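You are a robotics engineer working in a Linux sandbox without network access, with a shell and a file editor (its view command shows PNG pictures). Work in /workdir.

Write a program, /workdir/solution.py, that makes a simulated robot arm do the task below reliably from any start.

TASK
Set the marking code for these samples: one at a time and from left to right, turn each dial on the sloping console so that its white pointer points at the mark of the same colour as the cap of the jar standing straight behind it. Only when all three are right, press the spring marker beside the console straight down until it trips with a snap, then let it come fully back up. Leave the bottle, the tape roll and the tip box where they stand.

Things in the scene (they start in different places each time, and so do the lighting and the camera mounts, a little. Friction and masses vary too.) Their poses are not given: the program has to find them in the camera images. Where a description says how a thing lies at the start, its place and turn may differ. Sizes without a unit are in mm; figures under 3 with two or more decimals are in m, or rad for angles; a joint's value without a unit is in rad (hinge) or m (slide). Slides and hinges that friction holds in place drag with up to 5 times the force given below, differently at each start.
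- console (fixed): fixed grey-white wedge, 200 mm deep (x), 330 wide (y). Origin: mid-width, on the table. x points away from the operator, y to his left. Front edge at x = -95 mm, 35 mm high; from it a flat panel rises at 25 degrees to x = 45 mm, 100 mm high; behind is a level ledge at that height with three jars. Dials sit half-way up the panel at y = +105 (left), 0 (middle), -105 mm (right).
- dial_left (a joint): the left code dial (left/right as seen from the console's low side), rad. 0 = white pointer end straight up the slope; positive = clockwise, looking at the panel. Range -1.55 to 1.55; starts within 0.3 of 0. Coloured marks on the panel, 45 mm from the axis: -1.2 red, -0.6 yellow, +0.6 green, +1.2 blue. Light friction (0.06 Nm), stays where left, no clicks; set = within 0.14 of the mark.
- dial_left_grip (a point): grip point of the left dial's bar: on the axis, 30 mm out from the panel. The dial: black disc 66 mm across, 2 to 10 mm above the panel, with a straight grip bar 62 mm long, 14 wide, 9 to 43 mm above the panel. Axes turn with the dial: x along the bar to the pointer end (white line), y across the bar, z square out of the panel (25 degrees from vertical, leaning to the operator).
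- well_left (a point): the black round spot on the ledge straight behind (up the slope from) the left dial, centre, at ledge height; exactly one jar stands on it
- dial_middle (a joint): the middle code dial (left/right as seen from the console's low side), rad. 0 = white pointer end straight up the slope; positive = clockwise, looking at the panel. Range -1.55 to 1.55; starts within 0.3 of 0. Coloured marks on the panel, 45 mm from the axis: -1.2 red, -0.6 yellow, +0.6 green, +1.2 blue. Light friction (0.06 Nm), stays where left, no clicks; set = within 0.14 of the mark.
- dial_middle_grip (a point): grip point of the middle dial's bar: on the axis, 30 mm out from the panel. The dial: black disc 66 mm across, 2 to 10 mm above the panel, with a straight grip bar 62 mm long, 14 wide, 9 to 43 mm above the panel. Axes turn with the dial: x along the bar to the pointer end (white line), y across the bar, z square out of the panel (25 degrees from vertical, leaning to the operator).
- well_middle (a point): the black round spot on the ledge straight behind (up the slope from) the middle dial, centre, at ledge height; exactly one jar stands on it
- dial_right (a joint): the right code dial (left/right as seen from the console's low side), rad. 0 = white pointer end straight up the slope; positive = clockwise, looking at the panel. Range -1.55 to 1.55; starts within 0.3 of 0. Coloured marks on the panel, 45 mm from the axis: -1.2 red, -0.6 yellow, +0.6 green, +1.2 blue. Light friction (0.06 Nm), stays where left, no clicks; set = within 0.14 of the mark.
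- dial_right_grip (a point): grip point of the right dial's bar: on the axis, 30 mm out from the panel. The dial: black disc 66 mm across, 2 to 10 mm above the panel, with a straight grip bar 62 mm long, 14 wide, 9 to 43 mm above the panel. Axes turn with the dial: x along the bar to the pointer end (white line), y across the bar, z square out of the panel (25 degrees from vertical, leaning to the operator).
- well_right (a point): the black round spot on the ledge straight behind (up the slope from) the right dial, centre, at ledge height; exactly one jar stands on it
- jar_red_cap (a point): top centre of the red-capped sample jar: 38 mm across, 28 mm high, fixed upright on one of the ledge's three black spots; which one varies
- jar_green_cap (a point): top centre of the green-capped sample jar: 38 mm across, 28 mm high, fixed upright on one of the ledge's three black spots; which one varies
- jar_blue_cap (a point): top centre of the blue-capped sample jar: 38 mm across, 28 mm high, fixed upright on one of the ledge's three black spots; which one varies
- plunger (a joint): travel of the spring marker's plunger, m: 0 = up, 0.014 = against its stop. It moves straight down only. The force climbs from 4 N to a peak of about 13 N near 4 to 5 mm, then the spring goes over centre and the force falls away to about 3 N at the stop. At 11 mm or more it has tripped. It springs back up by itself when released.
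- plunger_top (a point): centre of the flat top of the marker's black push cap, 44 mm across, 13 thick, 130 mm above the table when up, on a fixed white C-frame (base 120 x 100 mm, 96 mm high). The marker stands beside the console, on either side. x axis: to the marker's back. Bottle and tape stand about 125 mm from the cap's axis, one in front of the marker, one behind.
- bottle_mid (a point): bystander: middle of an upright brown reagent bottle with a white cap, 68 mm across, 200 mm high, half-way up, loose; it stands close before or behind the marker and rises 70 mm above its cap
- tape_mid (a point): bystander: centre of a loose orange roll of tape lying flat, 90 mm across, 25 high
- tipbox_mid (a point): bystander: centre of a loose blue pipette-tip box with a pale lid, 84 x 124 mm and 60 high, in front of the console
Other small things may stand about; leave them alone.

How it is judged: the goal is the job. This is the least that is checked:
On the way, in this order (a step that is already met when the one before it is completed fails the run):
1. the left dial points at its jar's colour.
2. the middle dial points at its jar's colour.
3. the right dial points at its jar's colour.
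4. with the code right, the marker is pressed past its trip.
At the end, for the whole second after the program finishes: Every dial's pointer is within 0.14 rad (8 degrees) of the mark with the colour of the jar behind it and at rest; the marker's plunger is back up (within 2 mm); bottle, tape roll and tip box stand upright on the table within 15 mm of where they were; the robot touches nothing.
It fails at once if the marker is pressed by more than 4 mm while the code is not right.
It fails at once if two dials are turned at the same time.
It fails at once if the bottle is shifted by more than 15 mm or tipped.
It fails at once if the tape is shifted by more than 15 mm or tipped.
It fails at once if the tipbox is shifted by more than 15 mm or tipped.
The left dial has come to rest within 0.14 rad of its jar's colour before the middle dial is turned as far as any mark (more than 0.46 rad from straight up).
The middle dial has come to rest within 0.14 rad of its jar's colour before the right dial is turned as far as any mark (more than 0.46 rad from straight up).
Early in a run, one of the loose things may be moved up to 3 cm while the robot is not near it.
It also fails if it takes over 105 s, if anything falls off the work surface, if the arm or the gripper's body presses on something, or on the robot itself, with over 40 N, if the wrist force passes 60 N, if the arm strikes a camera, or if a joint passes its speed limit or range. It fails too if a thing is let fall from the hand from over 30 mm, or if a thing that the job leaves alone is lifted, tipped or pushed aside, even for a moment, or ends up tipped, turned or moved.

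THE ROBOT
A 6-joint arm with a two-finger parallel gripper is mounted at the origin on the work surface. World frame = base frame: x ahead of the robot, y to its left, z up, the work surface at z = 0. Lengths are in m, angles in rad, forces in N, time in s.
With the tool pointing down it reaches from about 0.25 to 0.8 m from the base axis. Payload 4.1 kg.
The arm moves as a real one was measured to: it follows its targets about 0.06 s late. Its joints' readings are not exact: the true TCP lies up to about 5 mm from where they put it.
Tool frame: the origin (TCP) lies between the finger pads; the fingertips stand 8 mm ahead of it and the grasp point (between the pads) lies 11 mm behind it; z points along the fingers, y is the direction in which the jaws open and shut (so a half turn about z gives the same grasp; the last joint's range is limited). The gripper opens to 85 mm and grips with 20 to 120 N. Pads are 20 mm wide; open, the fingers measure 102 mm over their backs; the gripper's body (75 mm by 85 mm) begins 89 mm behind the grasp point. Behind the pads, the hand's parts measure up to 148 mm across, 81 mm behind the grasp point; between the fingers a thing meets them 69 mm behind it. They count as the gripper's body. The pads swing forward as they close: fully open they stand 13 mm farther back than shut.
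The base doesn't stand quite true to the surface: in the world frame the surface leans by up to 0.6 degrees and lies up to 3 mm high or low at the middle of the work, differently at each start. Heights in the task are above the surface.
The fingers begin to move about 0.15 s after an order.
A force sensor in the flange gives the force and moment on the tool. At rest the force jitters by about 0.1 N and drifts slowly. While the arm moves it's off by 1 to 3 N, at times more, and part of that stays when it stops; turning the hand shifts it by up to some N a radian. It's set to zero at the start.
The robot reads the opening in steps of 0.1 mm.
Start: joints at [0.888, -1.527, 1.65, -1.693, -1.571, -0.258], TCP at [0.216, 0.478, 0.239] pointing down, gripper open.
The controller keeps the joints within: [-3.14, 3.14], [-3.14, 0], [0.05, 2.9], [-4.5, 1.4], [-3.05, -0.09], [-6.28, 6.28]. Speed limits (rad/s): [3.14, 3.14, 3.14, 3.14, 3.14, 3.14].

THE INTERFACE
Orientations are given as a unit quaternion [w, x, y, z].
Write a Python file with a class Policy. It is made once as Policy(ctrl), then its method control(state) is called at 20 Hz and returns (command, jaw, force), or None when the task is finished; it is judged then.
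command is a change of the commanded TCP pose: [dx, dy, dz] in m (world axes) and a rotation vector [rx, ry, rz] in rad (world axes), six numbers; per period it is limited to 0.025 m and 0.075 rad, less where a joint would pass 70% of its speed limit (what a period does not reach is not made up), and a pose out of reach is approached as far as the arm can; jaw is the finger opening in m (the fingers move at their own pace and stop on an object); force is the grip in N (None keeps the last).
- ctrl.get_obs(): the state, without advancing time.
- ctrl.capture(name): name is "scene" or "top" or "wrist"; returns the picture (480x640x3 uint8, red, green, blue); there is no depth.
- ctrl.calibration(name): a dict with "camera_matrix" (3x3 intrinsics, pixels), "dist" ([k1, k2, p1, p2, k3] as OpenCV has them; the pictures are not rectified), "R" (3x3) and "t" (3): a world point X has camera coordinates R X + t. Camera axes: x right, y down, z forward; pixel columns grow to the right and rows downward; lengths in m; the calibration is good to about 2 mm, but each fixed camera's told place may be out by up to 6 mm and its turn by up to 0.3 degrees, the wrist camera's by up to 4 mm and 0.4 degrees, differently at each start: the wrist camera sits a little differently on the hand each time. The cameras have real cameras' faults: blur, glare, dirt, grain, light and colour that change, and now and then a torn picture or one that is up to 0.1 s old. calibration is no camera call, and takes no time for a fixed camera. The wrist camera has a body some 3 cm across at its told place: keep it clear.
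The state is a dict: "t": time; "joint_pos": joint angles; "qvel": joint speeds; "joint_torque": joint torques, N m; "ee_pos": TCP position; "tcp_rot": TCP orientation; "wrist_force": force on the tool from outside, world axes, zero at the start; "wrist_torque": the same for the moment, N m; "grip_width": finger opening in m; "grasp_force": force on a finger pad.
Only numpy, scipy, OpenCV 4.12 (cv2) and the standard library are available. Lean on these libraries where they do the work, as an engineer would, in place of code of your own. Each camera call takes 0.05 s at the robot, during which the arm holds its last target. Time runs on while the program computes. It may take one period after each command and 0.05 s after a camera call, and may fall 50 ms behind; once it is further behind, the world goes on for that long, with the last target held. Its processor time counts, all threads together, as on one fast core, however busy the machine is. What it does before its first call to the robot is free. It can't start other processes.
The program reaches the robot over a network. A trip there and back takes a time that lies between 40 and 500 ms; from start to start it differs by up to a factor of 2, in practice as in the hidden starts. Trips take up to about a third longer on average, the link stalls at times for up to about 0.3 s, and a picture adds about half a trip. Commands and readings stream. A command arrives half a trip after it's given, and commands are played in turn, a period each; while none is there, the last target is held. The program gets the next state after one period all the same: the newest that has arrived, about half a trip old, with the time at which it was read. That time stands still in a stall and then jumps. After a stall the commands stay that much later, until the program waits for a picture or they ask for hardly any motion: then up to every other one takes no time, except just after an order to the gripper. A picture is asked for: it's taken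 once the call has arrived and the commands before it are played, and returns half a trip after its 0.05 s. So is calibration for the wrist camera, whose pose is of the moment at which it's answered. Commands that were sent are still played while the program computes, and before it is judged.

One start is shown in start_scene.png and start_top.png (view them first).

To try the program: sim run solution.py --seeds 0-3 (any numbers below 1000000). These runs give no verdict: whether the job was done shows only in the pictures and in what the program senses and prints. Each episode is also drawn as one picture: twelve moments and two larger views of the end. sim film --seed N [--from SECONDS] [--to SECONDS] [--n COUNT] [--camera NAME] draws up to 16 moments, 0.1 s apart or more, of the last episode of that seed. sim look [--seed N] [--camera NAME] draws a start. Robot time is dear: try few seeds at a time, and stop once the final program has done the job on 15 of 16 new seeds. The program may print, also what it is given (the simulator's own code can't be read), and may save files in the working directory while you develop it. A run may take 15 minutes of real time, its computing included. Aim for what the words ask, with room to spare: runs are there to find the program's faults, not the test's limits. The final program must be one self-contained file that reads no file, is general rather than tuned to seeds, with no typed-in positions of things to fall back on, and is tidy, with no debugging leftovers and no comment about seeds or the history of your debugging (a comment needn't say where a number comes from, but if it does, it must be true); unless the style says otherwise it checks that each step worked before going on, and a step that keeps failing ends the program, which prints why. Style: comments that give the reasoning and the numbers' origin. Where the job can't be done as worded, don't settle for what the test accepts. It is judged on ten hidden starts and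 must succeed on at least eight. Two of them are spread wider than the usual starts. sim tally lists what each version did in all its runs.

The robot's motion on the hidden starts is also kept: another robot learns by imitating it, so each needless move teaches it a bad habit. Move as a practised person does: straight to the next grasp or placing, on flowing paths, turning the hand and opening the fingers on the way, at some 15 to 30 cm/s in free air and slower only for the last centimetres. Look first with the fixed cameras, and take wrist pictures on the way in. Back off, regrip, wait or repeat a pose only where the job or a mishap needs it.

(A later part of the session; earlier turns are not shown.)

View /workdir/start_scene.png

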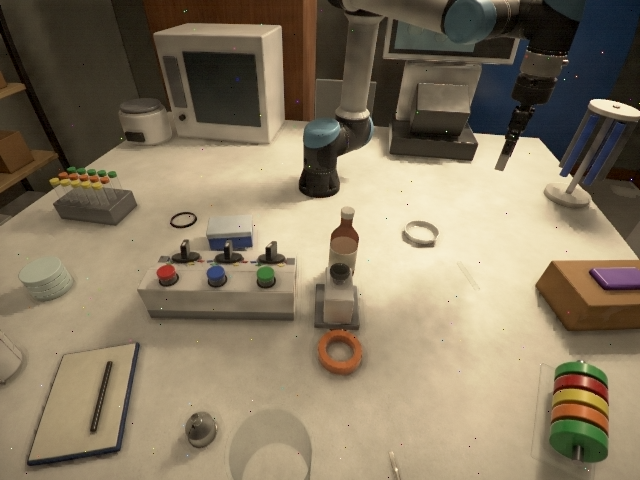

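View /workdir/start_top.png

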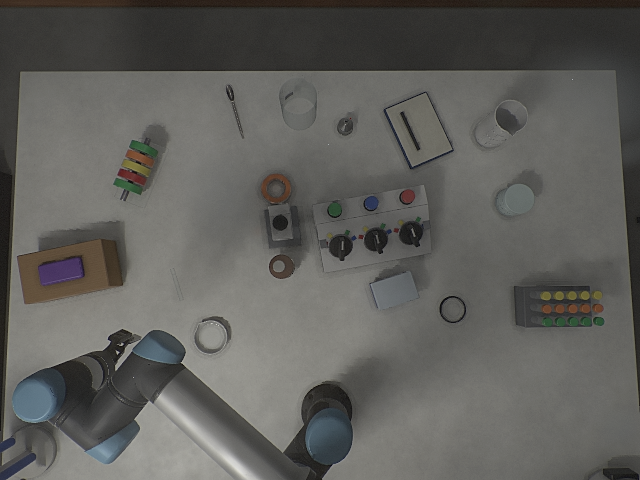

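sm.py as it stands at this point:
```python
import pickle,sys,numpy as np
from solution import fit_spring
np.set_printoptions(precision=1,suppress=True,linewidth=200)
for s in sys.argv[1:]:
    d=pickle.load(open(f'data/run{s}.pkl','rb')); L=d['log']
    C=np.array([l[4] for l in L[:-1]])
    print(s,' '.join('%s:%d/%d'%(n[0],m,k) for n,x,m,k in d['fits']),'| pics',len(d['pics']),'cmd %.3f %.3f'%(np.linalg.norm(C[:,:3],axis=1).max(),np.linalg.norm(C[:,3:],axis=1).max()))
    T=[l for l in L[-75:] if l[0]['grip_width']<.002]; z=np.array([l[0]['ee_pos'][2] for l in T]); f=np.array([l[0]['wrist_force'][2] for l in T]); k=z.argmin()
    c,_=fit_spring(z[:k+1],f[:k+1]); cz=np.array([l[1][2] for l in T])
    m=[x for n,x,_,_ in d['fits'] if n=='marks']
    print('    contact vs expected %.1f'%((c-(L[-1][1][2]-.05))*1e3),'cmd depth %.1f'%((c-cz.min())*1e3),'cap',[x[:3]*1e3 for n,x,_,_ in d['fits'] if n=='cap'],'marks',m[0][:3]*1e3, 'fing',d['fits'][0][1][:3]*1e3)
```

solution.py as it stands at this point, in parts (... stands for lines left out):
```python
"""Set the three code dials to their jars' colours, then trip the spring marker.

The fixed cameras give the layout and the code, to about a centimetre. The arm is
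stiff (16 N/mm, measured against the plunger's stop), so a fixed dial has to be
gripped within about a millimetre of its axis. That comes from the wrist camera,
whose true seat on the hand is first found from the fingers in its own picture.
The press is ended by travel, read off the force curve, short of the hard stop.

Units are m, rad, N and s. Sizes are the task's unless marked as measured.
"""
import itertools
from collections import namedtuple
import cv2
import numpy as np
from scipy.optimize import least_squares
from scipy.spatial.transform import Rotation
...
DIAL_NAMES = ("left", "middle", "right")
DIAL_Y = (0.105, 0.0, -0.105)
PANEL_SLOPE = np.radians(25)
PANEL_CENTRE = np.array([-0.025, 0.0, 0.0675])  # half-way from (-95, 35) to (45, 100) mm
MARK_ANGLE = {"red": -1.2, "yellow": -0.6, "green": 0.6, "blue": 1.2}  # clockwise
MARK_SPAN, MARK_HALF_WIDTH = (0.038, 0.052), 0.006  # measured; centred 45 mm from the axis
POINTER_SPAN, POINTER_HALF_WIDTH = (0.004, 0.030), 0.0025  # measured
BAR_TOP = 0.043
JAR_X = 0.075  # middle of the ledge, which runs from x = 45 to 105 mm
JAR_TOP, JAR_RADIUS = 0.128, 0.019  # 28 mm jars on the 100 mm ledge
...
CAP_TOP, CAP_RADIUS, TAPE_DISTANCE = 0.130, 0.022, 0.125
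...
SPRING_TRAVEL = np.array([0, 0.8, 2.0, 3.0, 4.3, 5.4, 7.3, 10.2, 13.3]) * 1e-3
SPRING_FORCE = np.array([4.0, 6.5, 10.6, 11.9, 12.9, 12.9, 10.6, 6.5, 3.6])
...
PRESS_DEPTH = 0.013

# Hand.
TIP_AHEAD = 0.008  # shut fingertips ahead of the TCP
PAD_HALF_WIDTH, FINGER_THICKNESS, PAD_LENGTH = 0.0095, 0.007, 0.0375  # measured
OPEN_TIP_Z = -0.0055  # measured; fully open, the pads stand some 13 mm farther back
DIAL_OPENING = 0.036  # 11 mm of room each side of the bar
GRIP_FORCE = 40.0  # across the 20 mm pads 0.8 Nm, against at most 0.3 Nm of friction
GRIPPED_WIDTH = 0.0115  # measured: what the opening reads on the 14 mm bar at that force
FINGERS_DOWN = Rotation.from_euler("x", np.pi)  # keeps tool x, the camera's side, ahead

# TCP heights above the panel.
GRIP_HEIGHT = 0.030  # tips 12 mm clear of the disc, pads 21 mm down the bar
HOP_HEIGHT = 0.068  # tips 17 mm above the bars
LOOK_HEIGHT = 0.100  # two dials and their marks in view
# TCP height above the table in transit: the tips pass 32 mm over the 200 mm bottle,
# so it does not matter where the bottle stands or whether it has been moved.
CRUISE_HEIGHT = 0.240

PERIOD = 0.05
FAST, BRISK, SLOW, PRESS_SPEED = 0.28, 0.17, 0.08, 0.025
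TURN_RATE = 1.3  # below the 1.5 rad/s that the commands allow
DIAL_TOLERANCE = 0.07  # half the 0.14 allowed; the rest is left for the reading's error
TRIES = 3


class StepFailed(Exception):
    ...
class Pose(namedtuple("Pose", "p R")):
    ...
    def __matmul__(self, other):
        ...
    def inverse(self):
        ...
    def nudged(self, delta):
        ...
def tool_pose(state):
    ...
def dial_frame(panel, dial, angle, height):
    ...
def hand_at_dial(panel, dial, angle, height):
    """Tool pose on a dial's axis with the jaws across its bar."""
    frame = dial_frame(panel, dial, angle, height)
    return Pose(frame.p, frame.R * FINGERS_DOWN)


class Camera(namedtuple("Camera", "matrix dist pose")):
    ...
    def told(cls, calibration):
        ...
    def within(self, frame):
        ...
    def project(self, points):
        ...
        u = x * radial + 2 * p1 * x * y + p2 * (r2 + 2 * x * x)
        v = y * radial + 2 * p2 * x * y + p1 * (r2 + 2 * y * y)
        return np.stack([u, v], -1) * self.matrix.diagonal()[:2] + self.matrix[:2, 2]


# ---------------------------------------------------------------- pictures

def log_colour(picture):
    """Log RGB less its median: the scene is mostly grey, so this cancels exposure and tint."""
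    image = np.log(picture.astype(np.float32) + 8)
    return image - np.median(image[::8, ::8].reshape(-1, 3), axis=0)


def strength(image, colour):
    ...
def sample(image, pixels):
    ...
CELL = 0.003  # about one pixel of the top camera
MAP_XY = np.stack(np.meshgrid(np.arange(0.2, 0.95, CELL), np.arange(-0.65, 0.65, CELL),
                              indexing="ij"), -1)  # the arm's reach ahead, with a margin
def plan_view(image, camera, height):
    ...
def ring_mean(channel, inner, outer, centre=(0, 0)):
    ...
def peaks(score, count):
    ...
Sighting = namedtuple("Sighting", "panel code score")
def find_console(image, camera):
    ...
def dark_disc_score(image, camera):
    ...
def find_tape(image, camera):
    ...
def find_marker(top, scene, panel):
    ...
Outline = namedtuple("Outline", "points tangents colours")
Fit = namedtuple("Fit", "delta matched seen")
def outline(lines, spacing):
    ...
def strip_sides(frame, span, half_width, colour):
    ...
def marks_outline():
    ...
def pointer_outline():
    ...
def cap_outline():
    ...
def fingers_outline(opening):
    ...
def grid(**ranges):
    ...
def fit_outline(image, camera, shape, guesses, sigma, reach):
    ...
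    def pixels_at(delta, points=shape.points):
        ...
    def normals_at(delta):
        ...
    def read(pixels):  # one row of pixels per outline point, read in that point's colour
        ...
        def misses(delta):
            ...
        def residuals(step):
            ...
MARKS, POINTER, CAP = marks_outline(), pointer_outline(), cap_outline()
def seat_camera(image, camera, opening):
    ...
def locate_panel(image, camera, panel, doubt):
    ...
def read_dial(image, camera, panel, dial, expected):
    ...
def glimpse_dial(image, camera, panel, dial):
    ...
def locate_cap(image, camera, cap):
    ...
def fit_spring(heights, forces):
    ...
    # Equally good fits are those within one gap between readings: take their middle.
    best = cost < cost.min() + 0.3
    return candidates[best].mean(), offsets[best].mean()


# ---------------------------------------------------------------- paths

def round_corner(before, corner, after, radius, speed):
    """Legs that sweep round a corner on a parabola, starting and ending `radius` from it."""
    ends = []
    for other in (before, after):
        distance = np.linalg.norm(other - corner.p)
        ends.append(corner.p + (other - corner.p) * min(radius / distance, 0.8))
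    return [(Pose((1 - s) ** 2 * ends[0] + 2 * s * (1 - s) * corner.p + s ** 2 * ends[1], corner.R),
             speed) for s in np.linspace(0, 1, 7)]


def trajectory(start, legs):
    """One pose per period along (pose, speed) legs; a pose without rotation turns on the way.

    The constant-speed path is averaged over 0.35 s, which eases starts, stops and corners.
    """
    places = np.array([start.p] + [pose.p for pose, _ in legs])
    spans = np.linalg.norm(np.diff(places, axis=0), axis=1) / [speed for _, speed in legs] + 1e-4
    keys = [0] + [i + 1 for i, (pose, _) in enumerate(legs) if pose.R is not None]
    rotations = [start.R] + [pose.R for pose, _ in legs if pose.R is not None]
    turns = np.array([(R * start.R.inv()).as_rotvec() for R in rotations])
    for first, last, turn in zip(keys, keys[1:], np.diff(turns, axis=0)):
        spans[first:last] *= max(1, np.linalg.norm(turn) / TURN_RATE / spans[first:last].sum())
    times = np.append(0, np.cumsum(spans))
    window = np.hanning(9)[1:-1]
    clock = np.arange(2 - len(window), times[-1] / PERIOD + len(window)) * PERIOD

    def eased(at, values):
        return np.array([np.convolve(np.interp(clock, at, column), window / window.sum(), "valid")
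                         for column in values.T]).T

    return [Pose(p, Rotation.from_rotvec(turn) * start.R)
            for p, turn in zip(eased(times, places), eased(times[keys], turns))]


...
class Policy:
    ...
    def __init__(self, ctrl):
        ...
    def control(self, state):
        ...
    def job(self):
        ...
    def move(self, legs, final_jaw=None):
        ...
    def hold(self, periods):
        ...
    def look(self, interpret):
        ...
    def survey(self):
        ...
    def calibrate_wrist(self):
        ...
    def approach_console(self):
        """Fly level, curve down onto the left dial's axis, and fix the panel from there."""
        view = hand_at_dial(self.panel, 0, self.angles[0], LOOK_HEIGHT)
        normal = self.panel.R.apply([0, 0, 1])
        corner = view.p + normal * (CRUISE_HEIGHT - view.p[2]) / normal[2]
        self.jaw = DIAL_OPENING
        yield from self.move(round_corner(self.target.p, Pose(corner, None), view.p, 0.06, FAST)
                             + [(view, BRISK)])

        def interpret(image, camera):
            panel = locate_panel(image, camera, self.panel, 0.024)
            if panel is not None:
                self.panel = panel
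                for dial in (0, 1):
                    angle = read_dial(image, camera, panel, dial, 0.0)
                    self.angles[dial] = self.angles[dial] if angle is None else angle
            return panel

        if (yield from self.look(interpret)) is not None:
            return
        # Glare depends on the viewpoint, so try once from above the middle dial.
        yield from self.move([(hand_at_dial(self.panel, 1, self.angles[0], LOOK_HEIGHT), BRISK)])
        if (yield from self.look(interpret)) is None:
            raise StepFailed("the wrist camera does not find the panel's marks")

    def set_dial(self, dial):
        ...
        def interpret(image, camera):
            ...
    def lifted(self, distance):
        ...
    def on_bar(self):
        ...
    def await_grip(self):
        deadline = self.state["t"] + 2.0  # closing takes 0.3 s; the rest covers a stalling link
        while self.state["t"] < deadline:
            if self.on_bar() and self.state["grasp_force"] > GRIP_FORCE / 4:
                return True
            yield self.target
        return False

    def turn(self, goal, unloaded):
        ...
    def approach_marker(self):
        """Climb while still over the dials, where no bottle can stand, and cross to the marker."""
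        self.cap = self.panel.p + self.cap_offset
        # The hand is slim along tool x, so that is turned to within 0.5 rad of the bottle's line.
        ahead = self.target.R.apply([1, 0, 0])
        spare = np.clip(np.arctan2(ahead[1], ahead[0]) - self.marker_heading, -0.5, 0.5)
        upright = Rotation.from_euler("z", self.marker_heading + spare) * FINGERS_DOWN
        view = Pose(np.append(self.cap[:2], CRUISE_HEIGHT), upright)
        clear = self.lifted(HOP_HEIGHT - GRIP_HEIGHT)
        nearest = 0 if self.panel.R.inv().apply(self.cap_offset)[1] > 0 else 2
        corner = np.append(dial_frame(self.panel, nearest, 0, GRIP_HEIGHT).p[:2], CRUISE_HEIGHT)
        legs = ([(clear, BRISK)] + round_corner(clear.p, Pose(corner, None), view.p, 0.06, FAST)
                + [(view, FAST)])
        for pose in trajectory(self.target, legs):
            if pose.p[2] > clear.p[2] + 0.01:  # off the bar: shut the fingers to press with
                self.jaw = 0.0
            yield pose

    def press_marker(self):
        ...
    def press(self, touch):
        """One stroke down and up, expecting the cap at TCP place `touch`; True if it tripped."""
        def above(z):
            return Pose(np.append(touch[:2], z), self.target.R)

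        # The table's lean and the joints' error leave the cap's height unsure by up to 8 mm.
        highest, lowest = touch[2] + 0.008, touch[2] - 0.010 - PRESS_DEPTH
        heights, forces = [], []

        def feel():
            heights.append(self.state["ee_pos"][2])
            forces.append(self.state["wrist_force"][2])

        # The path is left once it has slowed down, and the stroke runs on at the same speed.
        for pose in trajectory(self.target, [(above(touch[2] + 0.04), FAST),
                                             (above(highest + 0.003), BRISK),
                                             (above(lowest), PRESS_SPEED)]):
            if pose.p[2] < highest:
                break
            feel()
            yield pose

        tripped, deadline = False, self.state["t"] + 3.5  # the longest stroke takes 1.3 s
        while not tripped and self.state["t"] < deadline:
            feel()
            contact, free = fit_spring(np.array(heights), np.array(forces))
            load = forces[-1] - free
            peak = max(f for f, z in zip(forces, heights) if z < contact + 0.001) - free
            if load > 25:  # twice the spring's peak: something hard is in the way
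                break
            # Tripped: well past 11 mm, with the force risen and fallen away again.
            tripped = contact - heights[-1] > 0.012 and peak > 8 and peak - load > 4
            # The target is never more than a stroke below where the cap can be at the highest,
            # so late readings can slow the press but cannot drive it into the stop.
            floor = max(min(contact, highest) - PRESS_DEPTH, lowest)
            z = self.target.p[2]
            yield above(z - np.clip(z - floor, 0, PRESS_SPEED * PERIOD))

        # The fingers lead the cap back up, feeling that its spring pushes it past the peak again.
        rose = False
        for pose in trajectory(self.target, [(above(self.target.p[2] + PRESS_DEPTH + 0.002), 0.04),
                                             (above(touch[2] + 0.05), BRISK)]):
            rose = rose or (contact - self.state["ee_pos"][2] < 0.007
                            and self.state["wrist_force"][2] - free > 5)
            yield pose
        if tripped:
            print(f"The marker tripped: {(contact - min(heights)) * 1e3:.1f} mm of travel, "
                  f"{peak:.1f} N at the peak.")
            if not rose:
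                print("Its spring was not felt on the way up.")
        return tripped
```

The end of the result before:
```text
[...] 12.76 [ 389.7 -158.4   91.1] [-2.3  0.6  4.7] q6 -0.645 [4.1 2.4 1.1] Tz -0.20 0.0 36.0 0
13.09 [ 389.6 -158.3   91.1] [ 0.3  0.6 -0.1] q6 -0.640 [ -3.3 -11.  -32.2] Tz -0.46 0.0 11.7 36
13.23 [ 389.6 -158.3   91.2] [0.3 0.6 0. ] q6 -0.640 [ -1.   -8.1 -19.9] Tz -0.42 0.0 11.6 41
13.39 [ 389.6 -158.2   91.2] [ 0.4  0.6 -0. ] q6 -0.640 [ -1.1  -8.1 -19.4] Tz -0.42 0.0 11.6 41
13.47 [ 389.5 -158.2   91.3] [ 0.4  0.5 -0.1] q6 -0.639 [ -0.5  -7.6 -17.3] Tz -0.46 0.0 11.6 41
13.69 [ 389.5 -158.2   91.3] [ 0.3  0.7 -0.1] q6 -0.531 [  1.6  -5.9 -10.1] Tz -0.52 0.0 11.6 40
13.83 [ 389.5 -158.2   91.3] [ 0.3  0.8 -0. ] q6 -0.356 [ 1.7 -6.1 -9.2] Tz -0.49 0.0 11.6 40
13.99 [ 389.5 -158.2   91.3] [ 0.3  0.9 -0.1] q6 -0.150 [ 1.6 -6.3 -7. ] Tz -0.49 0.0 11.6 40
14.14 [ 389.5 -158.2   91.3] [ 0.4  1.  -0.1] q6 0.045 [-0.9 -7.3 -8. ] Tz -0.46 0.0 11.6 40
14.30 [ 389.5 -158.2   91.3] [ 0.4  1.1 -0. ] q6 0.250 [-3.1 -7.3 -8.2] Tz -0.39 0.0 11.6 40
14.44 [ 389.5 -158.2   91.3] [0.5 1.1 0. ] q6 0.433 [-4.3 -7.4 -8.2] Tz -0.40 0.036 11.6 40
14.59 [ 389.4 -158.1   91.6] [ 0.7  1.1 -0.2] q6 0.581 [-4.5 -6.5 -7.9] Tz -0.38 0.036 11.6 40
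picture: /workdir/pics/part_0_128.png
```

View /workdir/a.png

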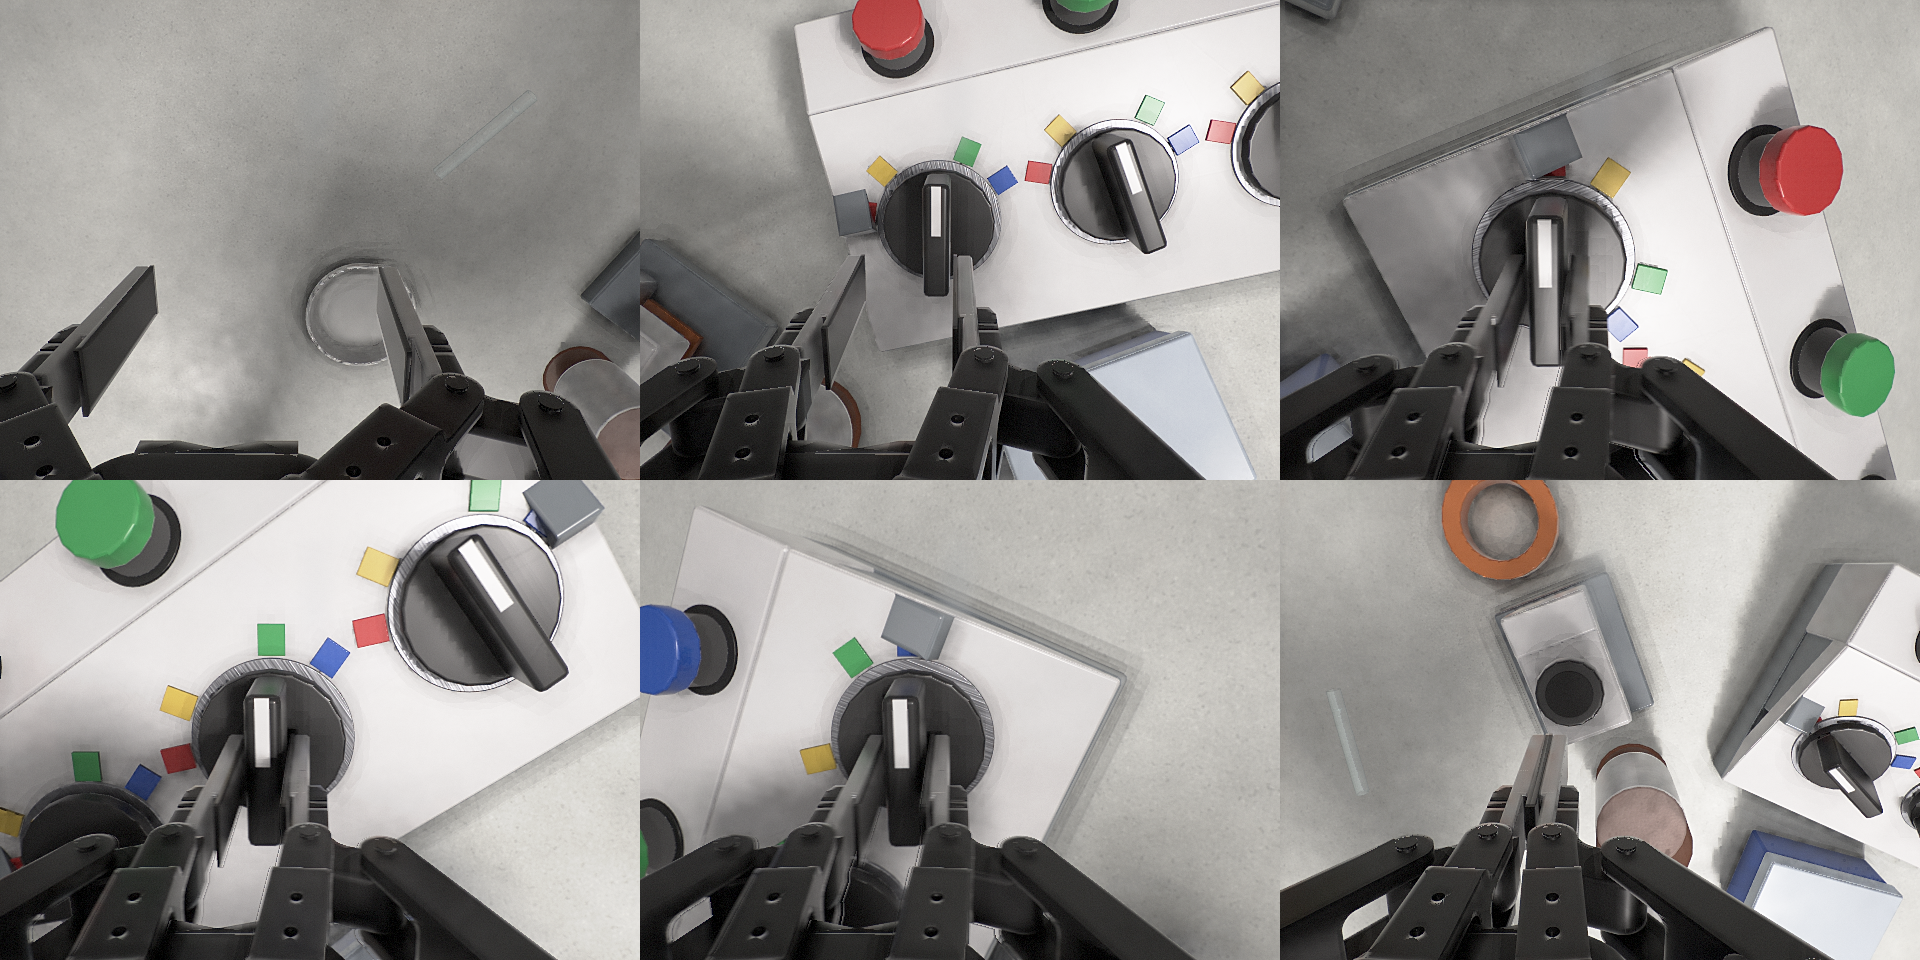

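```bash
cd /workdir; cat > gs.py <<'E'
import pickle,sys,numpy as np
from scipy.spatial.transform import Rotation as Ro
np.set_printoptions(precision=1,suppress=True,linewidth=200)
for s in sys.argv[1:]:
    d=pickle.load(open(f'data/run{s}.pkl','rb')); L=d['log']; out=[]
    g=np.array([l[0]['grasp_force']>15 and l[0]['grip_width']>.005 for l in L]); 
    for i in np.nonzero(g[1:]&~g[:-1])[0]+1:
        R=Ro.from_quat(L[i][0]['tcp_rot'],scalar_first=True).inv(); f0=L[i-4][0]['wrist_force']
        F=np.array([R.apply(l[0]['wrist_force']-f0) for l in L[i-1:i+4]]); j=i+np.argmin(g[i:])
        tz=R.apply(L[i+9][0]['wrist_torque']-L[i-4][0]['wrist_torque'])[2]
        out.append('F%s pk %.0f Tz %.2f w%.1f'%(F[-1],np.linalg.norm(F,axis=1).max(),tz,max(l[0]['grip_width'] for l in L[i+2:j-1])*1e3))
    print(s,' | '.join(out))
E
python3 gs.py 0 2 7 113 123 128 155
cp data/run128.pkl data/run128a.pkl
sed -e 's/^    return Pose(frame.p, frame.R \* FINGERS_DOWN)/    return Pose(frame.p + panel.R.apply([0,(.003,-.002,.003)[dial],0]), frame.R * FINGERS_DOWN)/' -e 's/^        legs = \[\]$/        legs = []; self.force=(20,20,40)[dial]/' solution.py > x.py; cat x.py hook.py > exp.py; sim run exp.py --seeds 128; mv data/r841296.pkl data/run128x.pkl; python3 gs.py 128x
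```

```text
0 F[-1.3  0.2 -4.7] pk 10 Tz -0.14 w11.5 | F[-1.3 -3.5 -3.6] pk 10 Tz 0.09 w11.5 | F[-1.7 -6.7 -3.5] pk 11 Tz -0.23 w11.5
2 F[-1.5 -1.7 -2.5] pk 7 Tz -0.21 w11.5 | F[-1.2 -4.  -3. ] pk 11 Tz 0.30 w11.3 | F[-1.8 -5.8 -6.5] pk 15 Tz -0.17 w11.5
7 F[-1.9 -0.7 -4.7] pk 5 Tz 0.17 w11.5 | F[-2.6 -3.6 -8.5] pk 12 Tz -0.32 w11.5 | F[ -3.6  -5.1 -10. ] pk 14 Tz -0.16 w11.5
113 F[-3.3 -1.8 -7.6] pk 13 Tz 0.14 w11.5 | F[-3.7 -4.7 -8.2] pk 14 Tz -0.11 w11.3 | F[ -5.8  -8.9 -15.3] pk 22 Tz -0.01 w11.5
123 F[-2.1 -1.8 -5.2] pk 7 Tz -0.09 w11.5 | F[-3.5 -6.4 -9.4] pk 16 Tz 0.29 w11.5 | F[ -4.6 -10.9 -12.7] pk 26 Tz -0.00 w11.6
128 F[-3.2 -0.4 -8.8] pk 18 Tz 0.30 w11.5 | F[ -5.6  -5.9 -15.6] pk 28 Tz -0.16 w11.5 | F[ -5.2 -10.5 -21. ] pk 37 Tz -0.26 w11.6
155 F[-1.  -1.9 -4.7] pk 11 Tz -0.24 w11.5 | F[-2.4 -5.6 -7.8] pk 16 Tz -0.23 w11.5 | F[ -4.8  -5.9 -13. ] pk 26 Tz 0.19 w11.5
seed 128: ran (22.17 s, 0.17 s of it while the program computed)
  peaks (forces smoothed over 0.04 s; joint_speed as a share of its limit): {'wrist_N': 28.68, 'joint_speed': 0.53}
  printed:
    Code, left to right: red, green, blue
    The left dial reads -1.191 for red (-1.2).
    The middle dial reads +0.601 for green (+0.6).
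    The right dial reads +1.193 for blue (+1.2).
    The marker tripped: 12.1 mm of travel, 13.6 N at the peak.
    Done: code set and marker tripped.
    LOG r841296.pkl
seed 128 drawn, picture: /workdir/pics/film_22_128.png
1 run
128x F[ -6.2  19.3 -20.2] pk 37 Tz 0.39 w12.8 | F[ -4.8 -13.  -16. ] pk 28 Tz -0.19 w12.8 | F[-3.2  5.9 -9. ] pk 15 Tz -0.21 w11.3
```

```bash
cd /workdir; python3 - <<'E'
s=open('solution.py').read()
def rep(a,b):
    global s
    assert s.count(a)==1,a
    s=s.replace(a,b)
rep('''stiff (16 N/mm, measured against the plunger's stop), so a fixed dial has to be
gripped within about a millimetre of its axis. That comes from the wrist camera,
''','''stiff (measured: 6 N/mm sideways on a dial, 16 N/mm downwards), so a dial has to be
gripped within some 2 mm of its axis. That precision comes from the wrist camera,
''')
rep("GRIP_FORCE = 40.0  # across the 20 mm pads 0.8 Nm, against at most 0.3 Nm of friction",
"# Across the 20 mm pads this holds 0.5 Nm, against at most 0.3 Nm of friction. More would\n# only load the wrist, as the pads swing forward while they clamp.\nGRIP_FORCE = 25.0")
rep("GRIPPED_WIDTH = 0.0115  # measured: what the opening reads on the 14 mm bar at that force","GRIPPED_WIDTH = 0.0125  # on the 14 mm bar the opening reads 12.8 mm at 20 N, 11.5 mm at 40 N")
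rep("> GRIP_FORCE / 4","> GRIP_FORCE / 2")
a=s.index("        # The fingers lead the cap back up")
s=s[:a]+'''        # The fingers lead the cap back up, feeling that its spring pushes it past the peak again.
        bottom = len(heights)
        for pose in trajectory(self.target, [(above(self.target.p[2] + PRESS_DEPTH + 0.002), 0.04),
                                             (above(touch[2] + 0.05), BRISK)]):
            feel()
            yield pose
        if not tripped:
            return False
        deadline = self.state["t"] + 1.0
        while heights[-1] < contact and self.state["t"] < deadline:  # readings still on their way
            feel()
            yield self.target
        print(f"The marker tripped: {(contact - min(heights)) * 1e3:.1f} mm of travel, "
              f"{peak:.1f} N at the peak.")
        if not any(contact - z < 0.007 and f - free > 5
                   for z, f in zip(heights[bottom:], forces[bottom:])):
            raise StepFailed("the marker's cap was not felt coming back up")
        return True
'''
rep('''def round_corner(before, corner, after, radius, speed):
    """Legs that sweep round a corner on a parabola, starting and ending `radius` from it."""''','''def round_corner(before, corner, after):
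    """Fast legs that sweep round a corner on a parabola, from 60 mm before it to 60 mm after.

    A bottle's cap is at least 79 mm to the side of an outer dial, so the sweep stays inside it.
    """''')
a=s.index("    ends = []\n"); b=s.index("def trajectory")
s=s[:a]+'''    first, last = (corner + (other - corner) * min(0.06 / np.linalg.norm(other - corner), 0.8)
                   for other in (before, after))
    return [(Pose((1 - s) ** 2 * first + 2 * s * (1 - s) * corner + s ** 2 * last, None), FAST)
            for s in np.linspace(0, 1, 7)]


'''+s[b:]
rep("A bottle's cap is at least 79 mm to the side of an outer dial, so the sweep stays inside it.","Above an outer dial that keeps the low part of the sweep over the console, which\n    reaches 60 mm farther to the side.")
rep('''round_corner(self.target.p, Pose(corner, None), view.p, 0.06, FAST)
                             + [(view, BRISK)])''','''round_corner(self.target.p, corner, view.p) + [(view, BRISK)])''')
rep('''([(clear, BRISK)] + round_corner(clear.p, Pose(corner, None), view.p, 0.06, FAST)
                + [(view, FAST)])''','''[(clear, BRISK)] + round_corner(clear.p, corner, view.p) + [(view, FAST)]''')
rep("FAST, BRISK, SLOW, PRESS_SPEED = 0.28, 0.17, 0.08, 0.025","FAST, BRISK, SLOW = 0.28, 0.17, 0.08  # transit, short hops, the last centimetre\nPRESS_SPEED = 0.025  # a force reading every 1.25 mm")
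rep('''def log_colour(picture):''','''# The score thresholds below were set from pictures of the scene under its varied lighting.

def log_colour(picture):''')
open('solution.py','w').write(s)
E
sed -n '395,700p' solution.py; sim run solution.py --seeds 1000-1003
```

```text
    guesses = grid(rz=(0.4, 0.04), x=(0.002, 0.002), y=(0.002, 0.001))
    sigma = np.array([0.002, 0.001, 0.001, 0.001, 0.001, 0.5])
    fit = fit_outline(image, camera.within(frame), POINTER, guesses, sigma, 4)
    return expected - fit.delta[5] if fit.matched > 0.65 * len(POINTER.points) else None


def glimpse_dial(image, camera, panel, dial):
    """A dial's starting angle, roughly, from the top camera, where its line is 2 pixels wide."""
    guesses = grid(rz=(0.3, 0.03), x=(0.002, 0.002), y=(0.004, 0.001))
    # Three lanes: the white line, and the dark bar on either side of it.
    lanes = np.array([[x, y, 0] for y in (0, -0.005, 0.005) for x in np.linspace(*POINTER_SPAN, 9)])
    turns = Rotation.from_rotvec(guesses[:, 3:]).as_matrix()
    points = np.einsum("gij,nj->gni", turns, lanes) + guesses[:, None, :3]
    view = camera.within(dial_frame(panel, dial, 0, BAR_TOP))
    grey = strength(sample(image, view.project(points)), "white").reshape(len(guesses), 3, -1)
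    return -guesses[np.argmax((grey[:, 0] - grey[:, 1:].max(1)).sum(1)), 5]


def locate_cap(image, camera, cap):
    """The centre of the marker's cap, refined sideways on its rim, or None."""
    guesses = grid(x=(0.03, 0.0015), y=(0.03, 0.0015))
    sigma = np.array([0.01, 0.01, 0.004, 0.001, 0.001, 0.001])
    fit = fit_outline(image, camera.within(Pose(cap, Rotation.identity())), CAP, guesses, sigma, 6)
    return cap + fit.delta[:3] * [1, 1, 0] if fit.matched > 0.5 * len(CAP.points) else None


def fit_spring(heights, forces):
    """(TCP height at which the fingers met the cap, force reading without load).

    Fitting the spring's whole force curve is proof against the sensor's offset, its spikes
    and gaps in the readings. Before contact the height is the lowest one so far.
    """
    candidates = heights.min() + np.arange(-0.0001, 0.016, 0.0001)
    miss = forces - np.interp(candidates[:, None] - heights, SPRING_TRAVEL, SPRING_FORCE, left=0)
    offsets = np.median(miss, axis=1)
    cost = np.abs(miss - offsets[:, None]).sum(1)
    # Equally good fits are those within one gap between readings: take their middle.
    best = cost < cost.min() + 0.3
    return candidates[best].mean(), offsets[best].mean()


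# ---------------------------------------------------------------- paths

def round_corner(before, corner, after):
    """Fast legs that sweep round a corner on a parabola, from 60 mm before it to 60 mm after.

    Above an outer dial that keeps the low part of the sweep over the console, which
    reaches 60 mm farther to the side.
    """
    first, last = (corner + (other - corner) * min(0.06 / np.linalg.norm(other - corner), 0.8)
                   for other in (before, after))
    return [(Pose((1 - s) ** 2 * first + 2 * s * (1 - s) * corner + s ** 2 * last, None), FAST)
            for s in np.linspace(0, 1, 7)]


def trajectory(start, legs):
    """One pose per period along (pose, speed) legs; a pose without rotation turns on the way.

    The constant-speed path is averaged over 0.35 s, which eases starts, stops and corners.
    """
    places = np.array([start.p] + [pose.p for pose, _ in legs])
    spans = np.linalg.norm(np.diff(places, axis=0), axis=1) / [speed for _, speed in legs] + 1e-4
    keys = [0] + [i + 1 for i, (pose, _) in enumerate(legs) if pose.R is not None]
    rotations = [start.R] + [pose.R for pose, _ in legs if pose.R is not None]
    turns = np.array([(R * start.R.inv()).as_rotvec() for R in rotations])
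    for first, last, turn in zip(keys, keys[1:], np.diff(turns, axis=0)):
        spans[first:last] *= max(1, np.linalg.norm(turn) / TURN_RATE / spans[first:last].sum())
    times = np.append(0, np.cumsum(spans))
    window = np.hanning(9)[1:-1]
    clock = np.arange(2 - len(window), times[-1] / PERIOD + len(window)) * PERIOD

    def eased(at, values):
        return np.array([np.convolve(np.interp(clock, at, column), window / window.sum(), "valid")
                         for column in values.T]).T

    return [Pose(p, Rotation.from_rotvec(turn) * start.R)
            for p, turn in zip(eased(times, places), eased(times[keys], turns))]


# ---------------------------------------------------------------- the job

class Policy:
    """The job is a generator that yields one target pose per period."""

    def __init__(self, ctrl):
        self.ctrl = ctrl
        self.state = ctrl.get_obs()
        self.target = tool_pose(self.state)
        self.jaw, self.force = self.state["grip_width"], GRIP_FORCE
        self.steps = self.job()

    def control(self, state):
        self.state = state
        try:
            pose = next(self.steps)
        except StopIteration:
            return None
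        except StepFailed as failure:
            print(f"Stopped: {failure}")
            return None
        command = np.append(pose.p - self.target.p, (pose.R * self.target.R.inv()).as_rotvec())
        self.target = pose
        return command, self.jaw, self.force

    def job(self):
        self.survey()
        self.calibrate_wrist()
        yield from self.approach_console()
        for dial in range(3):
            yield from self.set_dial(dial)
        yield from self.approach_marker()
        yield from self.press_marker()
        print("Done: code set and marker tripped.")

    # Basic moves.

    def move(self, legs, final_jaw=None):
        """Follow the legs. `final_jaw` is ordered 0.15 s early, the time the fingers take to start."""
        poses = trajectory(self.target, legs)
        for i, pose in enumerate(poses):
            if final_jaw is not None and i >= len(poses) - 3:
                self.jaw = final_jaw
            yield pose

    def hold(self, periods):
        for _ in range(periods):
            yield self.target

    def look(self, interpret):
        """interpret(image, camera) of a wrist picture; a spoilt picture is taken again."""
        yield from self.hold(2)  # the arm lags 0.06 s, and a picture may be 0.1 s old
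        for _ in range(TRIES):
            image = log_colour(self.ctrl.capture("wrist"))
            self.state = self.ctrl.get_obs()
            camera = self.wrist._replace(pose=tool_pose(self.state) @ self.wrist.pose)
            result = interpret(image, camera)
            if result is not None:
                return result
        return None

    # Looking before moving.

    def survey(self):
        """Find the console, the code, the dials' angles and the marker with the fixed cameras."""
        for _ in range(TRIES):
            top, scene = [(log_colour(self.ctrl.capture(name)),
                           Camera.told(self.ctrl.calibration(name))) for name in ("top", "scene")]
            found = [f for f in (find_console(*top), find_console(*scene)) if f is not None]
            if not found:
                continue
            best = max(found, key=lambda f: f.score)
            found = [f for f in found if f.code == best.code
                     and np.linalg.norm(f.panel.p - best.panel.p) < 0.035]
            # Glare can dazzle one camera; the other is believed alone if it sees clearly.
            if len(found) < 2 and best.score < 0.1:
                continue
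            self.panel, self.code, _ = found[0]
            marker = find_marker(top, scene, self.panel)
            if marker is None:
                continue
            # The cap is kept as an offset from the panel, so that it shares the correction
            # that the wrist camera will make to the top camera's error.
            self.cap_offset = np.append(marker[0], CAP_TOP) - self.panel.p
            self.marker_heading = marker[1]
            self.angles = [glimpse_dial(*top, self.panel, dial) for dial in range(3)]
            self.panel = Pose(np.mean([f.panel.p for f in found], axis=0), self.panel.R)
            print("Code, left to right:", ", ".join(self.code))
            return
        raise StepFailed("the fixed cameras do not show the jars and the marker clearly")

    def calibrate_wrist(self):
        told = Camera.told(self.ctrl.calibration("wrist")).within(tool_pose(self.ctrl.get_obs()))
        for _ in range(TRIES):
            image = log_colour(self.ctrl.capture("wrist"))
            self.wrist = seat_camera(image, told, self.state["grip_width"])
            if self.wrist is not None:
                return
        print("The fingers are not clear in the wrist picture: using the camera's told place.")
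        self.wrist = told

    # Dials.

    def approach_console(self):
        """Fly level, curve down onto the left dial's axis, and fix the panel from there."""
        view = hand_at_dial(self.panel, 0, self.angles[0], LOOK_HEIGHT)
        normal = self.panel.R.apply([0, 0, 1])
        corner = view.p + normal * (CRUISE_HEIGHT - view.p[2]) / normal[2]
        self.jaw = DIAL_OPENING
        yield from self.move(round_corner(self.target.p, corner, view.p) + [(view, BRISK)])

        def interpret(image, camera):
            panel = locate_panel(image, camera, self.panel, 0.024)
            if panel is not None:
                self.panel = panel
                for dial in (0, 1):
                    angle = read_dial(image, camera, panel, dial, 0.0)
                    self.angles[dial] = self.angles[dial] if angle is None else angle
            return panel

        if (yield from self.look(interpret)) is not None:
            return
        # Glare depends on the viewpoint, so try once from above the middle dial.
        yield from self.move([(hand_at_dial(self.panel, 1, self.angles[0], LOOK_HEIGHT), BRISK)])
        if (yield from self.look(interpret)) is None:
            raise StepFailed("the wrist camera does not find the panel's marks")

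    def set_dial(self, dial):
        """Grip, turn and release one dial; it is read while the fingers open."""
        name, goal = DIAL_NAMES[dial], MARK_ANGLE[self.code[dial]]
        legs = []
        if dial > 0:
            legs.append((self.lifted(HOP_HEIGHT - GRIP_HEIGHT), BRISK))
        legs.append((hand_at_dial(self.panel, dial, self.angles[dial], HOP_HEIGHT), BRISK))
        legs.append((hand_at_dial(self.panel, dial, self.angles[dial], GRIP_HEIGHT + 0.01), BRISK))
        hand_angle, hand_goal = self.angles[dial], goal

        def interpret(image, camera):
            self.panel = locate_panel(image, camera, self.panel, 0.004) or self.panel
            for expected in (goal, goal / 2, 0.0):  # a dial that slipped is short of its mark
                angle = read_dial(image, camera, self.panel, dial, expected)
                if angle is not None:
                    return angle
            return None

        for _ in range(TRIES):
            legs.append((hand_at_dial(self.panel, dial, hand_angle, GRIP_HEIGHT), SLOW))
            yield from self.move(legs, final_jaw=0.0)
            legs, unloaded = [], np.array(self.state["wrist_force"])
            if not (yield from self.await_grip()):
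                problem = f"the fingers stop at {self.state['grip_width'] * 1e3:.1f} mm, not on its bar"
                self.jaw = DIAL_OPENING
                yield from self.hold(6)
                angle = yield from self.look(interpret)
                hand_angle = hand_angle if angle is None else angle
                continue
            turned = hand_at_dial(self.panel, dial, hand_goal, GRIP_HEIGHT)
            held = yield from self.turn(turned, unloaded)
            self.jaw = DIAL_OPENING
            yield from self.hold(2)
            angle = yield from self.look(interpret)
            arrived = (tool_pose(self.state).R * turned.R.inv()).magnitude() < DIAL_TOLERANCE / 2
            if angle is None and held and arrived:
                print(f"The {name} dial's line is not readable, but the hand turned to "
                      f"{self.code[dial]} with the bar flat between its pads.")
                return
            if angle is not None and abs(angle - goal) < DIAL_TOLERANCE:
                print(f"The {name} dial reads {angle:+.3f} for {self.code[dial]} ({goal:+.1f}).")
                return
            if angle is None:
                problem, hand_angle = "it slipped and its line is not readable", hand_goal
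            else:
                problem, hand_angle = f"it reads {angle:+.2f} instead of {goal:+.1f}", angle
                if abs(goal - angle) < 0.15:  # the pads gave way, and would again: allow for it
                    hand_goal += goal - angle
        yield from self.move([(self.lifted(HOP_HEIGHT - GRIP_HEIGHT), BRISK)])
        raise StepFailed(f"the {name} dial is not set: {problem}")

    def lifted(self, distance):
        """The present target, drawn back along the fingers."""
        return Pose(self.target.p - self.target.R.apply([0, 0, distance]), self.target.R)

    def on_bar(self):
        """Whether the pads lie flat on the bar: 0.1 rad askew would part them by 2 mm more."""
        return abs(self.state["grip_width"] - GRIPPED_WIDTH) < 0.002

    def await_grip(self):
        deadline = self.state["t"] + 2.0  # closing takes 0.3 s; the rest covers a stalling link
        while self.state["t"] < deadline:
            if self.on_bar() and self.state["grasp_force"] > GRIP_FORCE / 2:
                return True
            yield self.target
        return False

    def turn(self, goal, unloaded):
        """Turn the gripped dial; returns whether the bar stayed flat between the pads."""
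        held, give = True, np.zeros(3)
        for pose in trajectory(self.target, [(goal, SLOW)]):
            held = held and self.on_bar()
            # A hand off the axis is pushed towards it, and gives way. Turning alone shifts the
            # reading by up to 13 N (measured), hence the dead band. 0.005 mm/N per period stays
            # stable at 16 N/mm with readings 0.4 s late.
            push = self.state["wrist_force"] - unloaded
            size = np.linalg.norm(push)
            if size > 18:
                give += 5e-6 * push * (1 - 18 / size)
            yield Pose(pose.p + give, pose.R)
        return held

    # Marker.

    def approach_marker(self):
        """Climb while still over the dials, where no bottle can stand, and cross to the marker."""
        self.cap = self.panel.p + self.cap_offset
        # The hand is slim along tool x, so that is turned to within 0.5 rad of the bottle's line.
        ahead = self.target.R.apply([1, 0, 0])
        spare = np.clip(np.arctan2(ahead[1], ahead[0]) - self.marker_heading, -0.5, 0.5)
        upright = Rotation.from_euler("z", self.marker_heading + spare) * FINGERS_DOWN
        view = Pose(np.append(self.cap[:2], CRUISE_HEIGHT), upright)
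        clear = self.lifted(HOP_HEIGHT - GRIP_HEIGHT)
        nearest = 0 if self.panel.R.inv().apply(self.cap_offset)[1] > 0 else 2
        corner = np.append(dial_frame(self.panel, nearest, 0, GRIP_HEIGHT).p[:2], CRUISE_HEIGHT)
        legs = [(clear, BRISK)] + round_corner(clear.p, corner, view.p) + [(view, FAST)]
        for pose in trajectory(self.target, legs):
            if pose.p[2] > clear.p[2] + 0.01:  # off the bar: shut the fingers to press with
                self.jaw = 0.0
            yield pose
seed 1000: ran (21.87 s, 0.13 s of it while the program computed)
  peaks (forces smoothed over 0.04 s; joint_speed as a share of its limit): {'wrist_N': 17.85, 'joint_speed': 0.53}
  printed:
    Code, left to right: green, blue, red
    The left dial reads +0.594 for green (+0.6).
    The middle dial reads +1.190 for blue (+1.2).
    The right dial reads -1.204 for red (-1.2).
    The marker tripped: 12.9 mm of travel, 13.4 N at the peak.
    Done: code set and marker tripped.
seed 1001: ran (20.6 s, 0.11 s of it while the program computed)
  peaks (forces smoothed over 0.04 s; joint_speed as a share of its limit): {'wrist_N': 14.94, 'joint_speed': 0.47}
  printed:
    Code, left to right: red, green, blue
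    The left dial reads -1.196 for red (-1.2).
    The middle dial reads +0.592 for green (+0.6).
    The right dial reads +1.196 for blue (+1.2).
    The marker tripped: 13.0 mm of travel, 13.0 N at the peak.
    Done: code set and marker tripped.
seed 1002: ran (22.35 s, 0.12 s of it while the program computed)
  peaks (forces smoothed over 0.04 s; joint_speed as a share of its limit): {'wrist_N': 18.51, 'joint_speed': 0.48}
  printed:
    Code, left to right: red, blue, green
    The left dial reads -1.183 for red (-1.2).
    The middle dial reads +1.196 for blue (+1.2).
    The right dial reads +0.610 for green (+0.6).
    The marker tripped: 12.9 mm of travel, 13.4 N at the peak.
    Done: code set and marker tripped.
seed 1003: ran (20.18 s, 0.12 s of it while the program computed)
  peaks (forces smoothed over 0.04 s; joint_speed as a share of its limit): {'wrist_N': 20.41, 'joint_speed': 0.5}
  printed:
    Code, left to right: blue, green, red
    The left dial reads +1.191 for blue (+1.2).
    The middle dial reads +0.593 for green (+0.6).
    The right dial reads -1.205 for red (-1.2).
    The marker tripped: 12.8 mm of travel, 13.4 N at the peak.
    Done: code set and marker tripped.
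seed 1000 drawn, picture: /workdir/pics/film_26_1000.png
seed 1001 drawn, picture: /workdir/pics/film_26_1001.png
seed 1002 drawn, picture: /workdir/pics/film_26_1002.png
seed 1003 drawn, picture: /workdir/pics/film_26_1003.png
4 run
```

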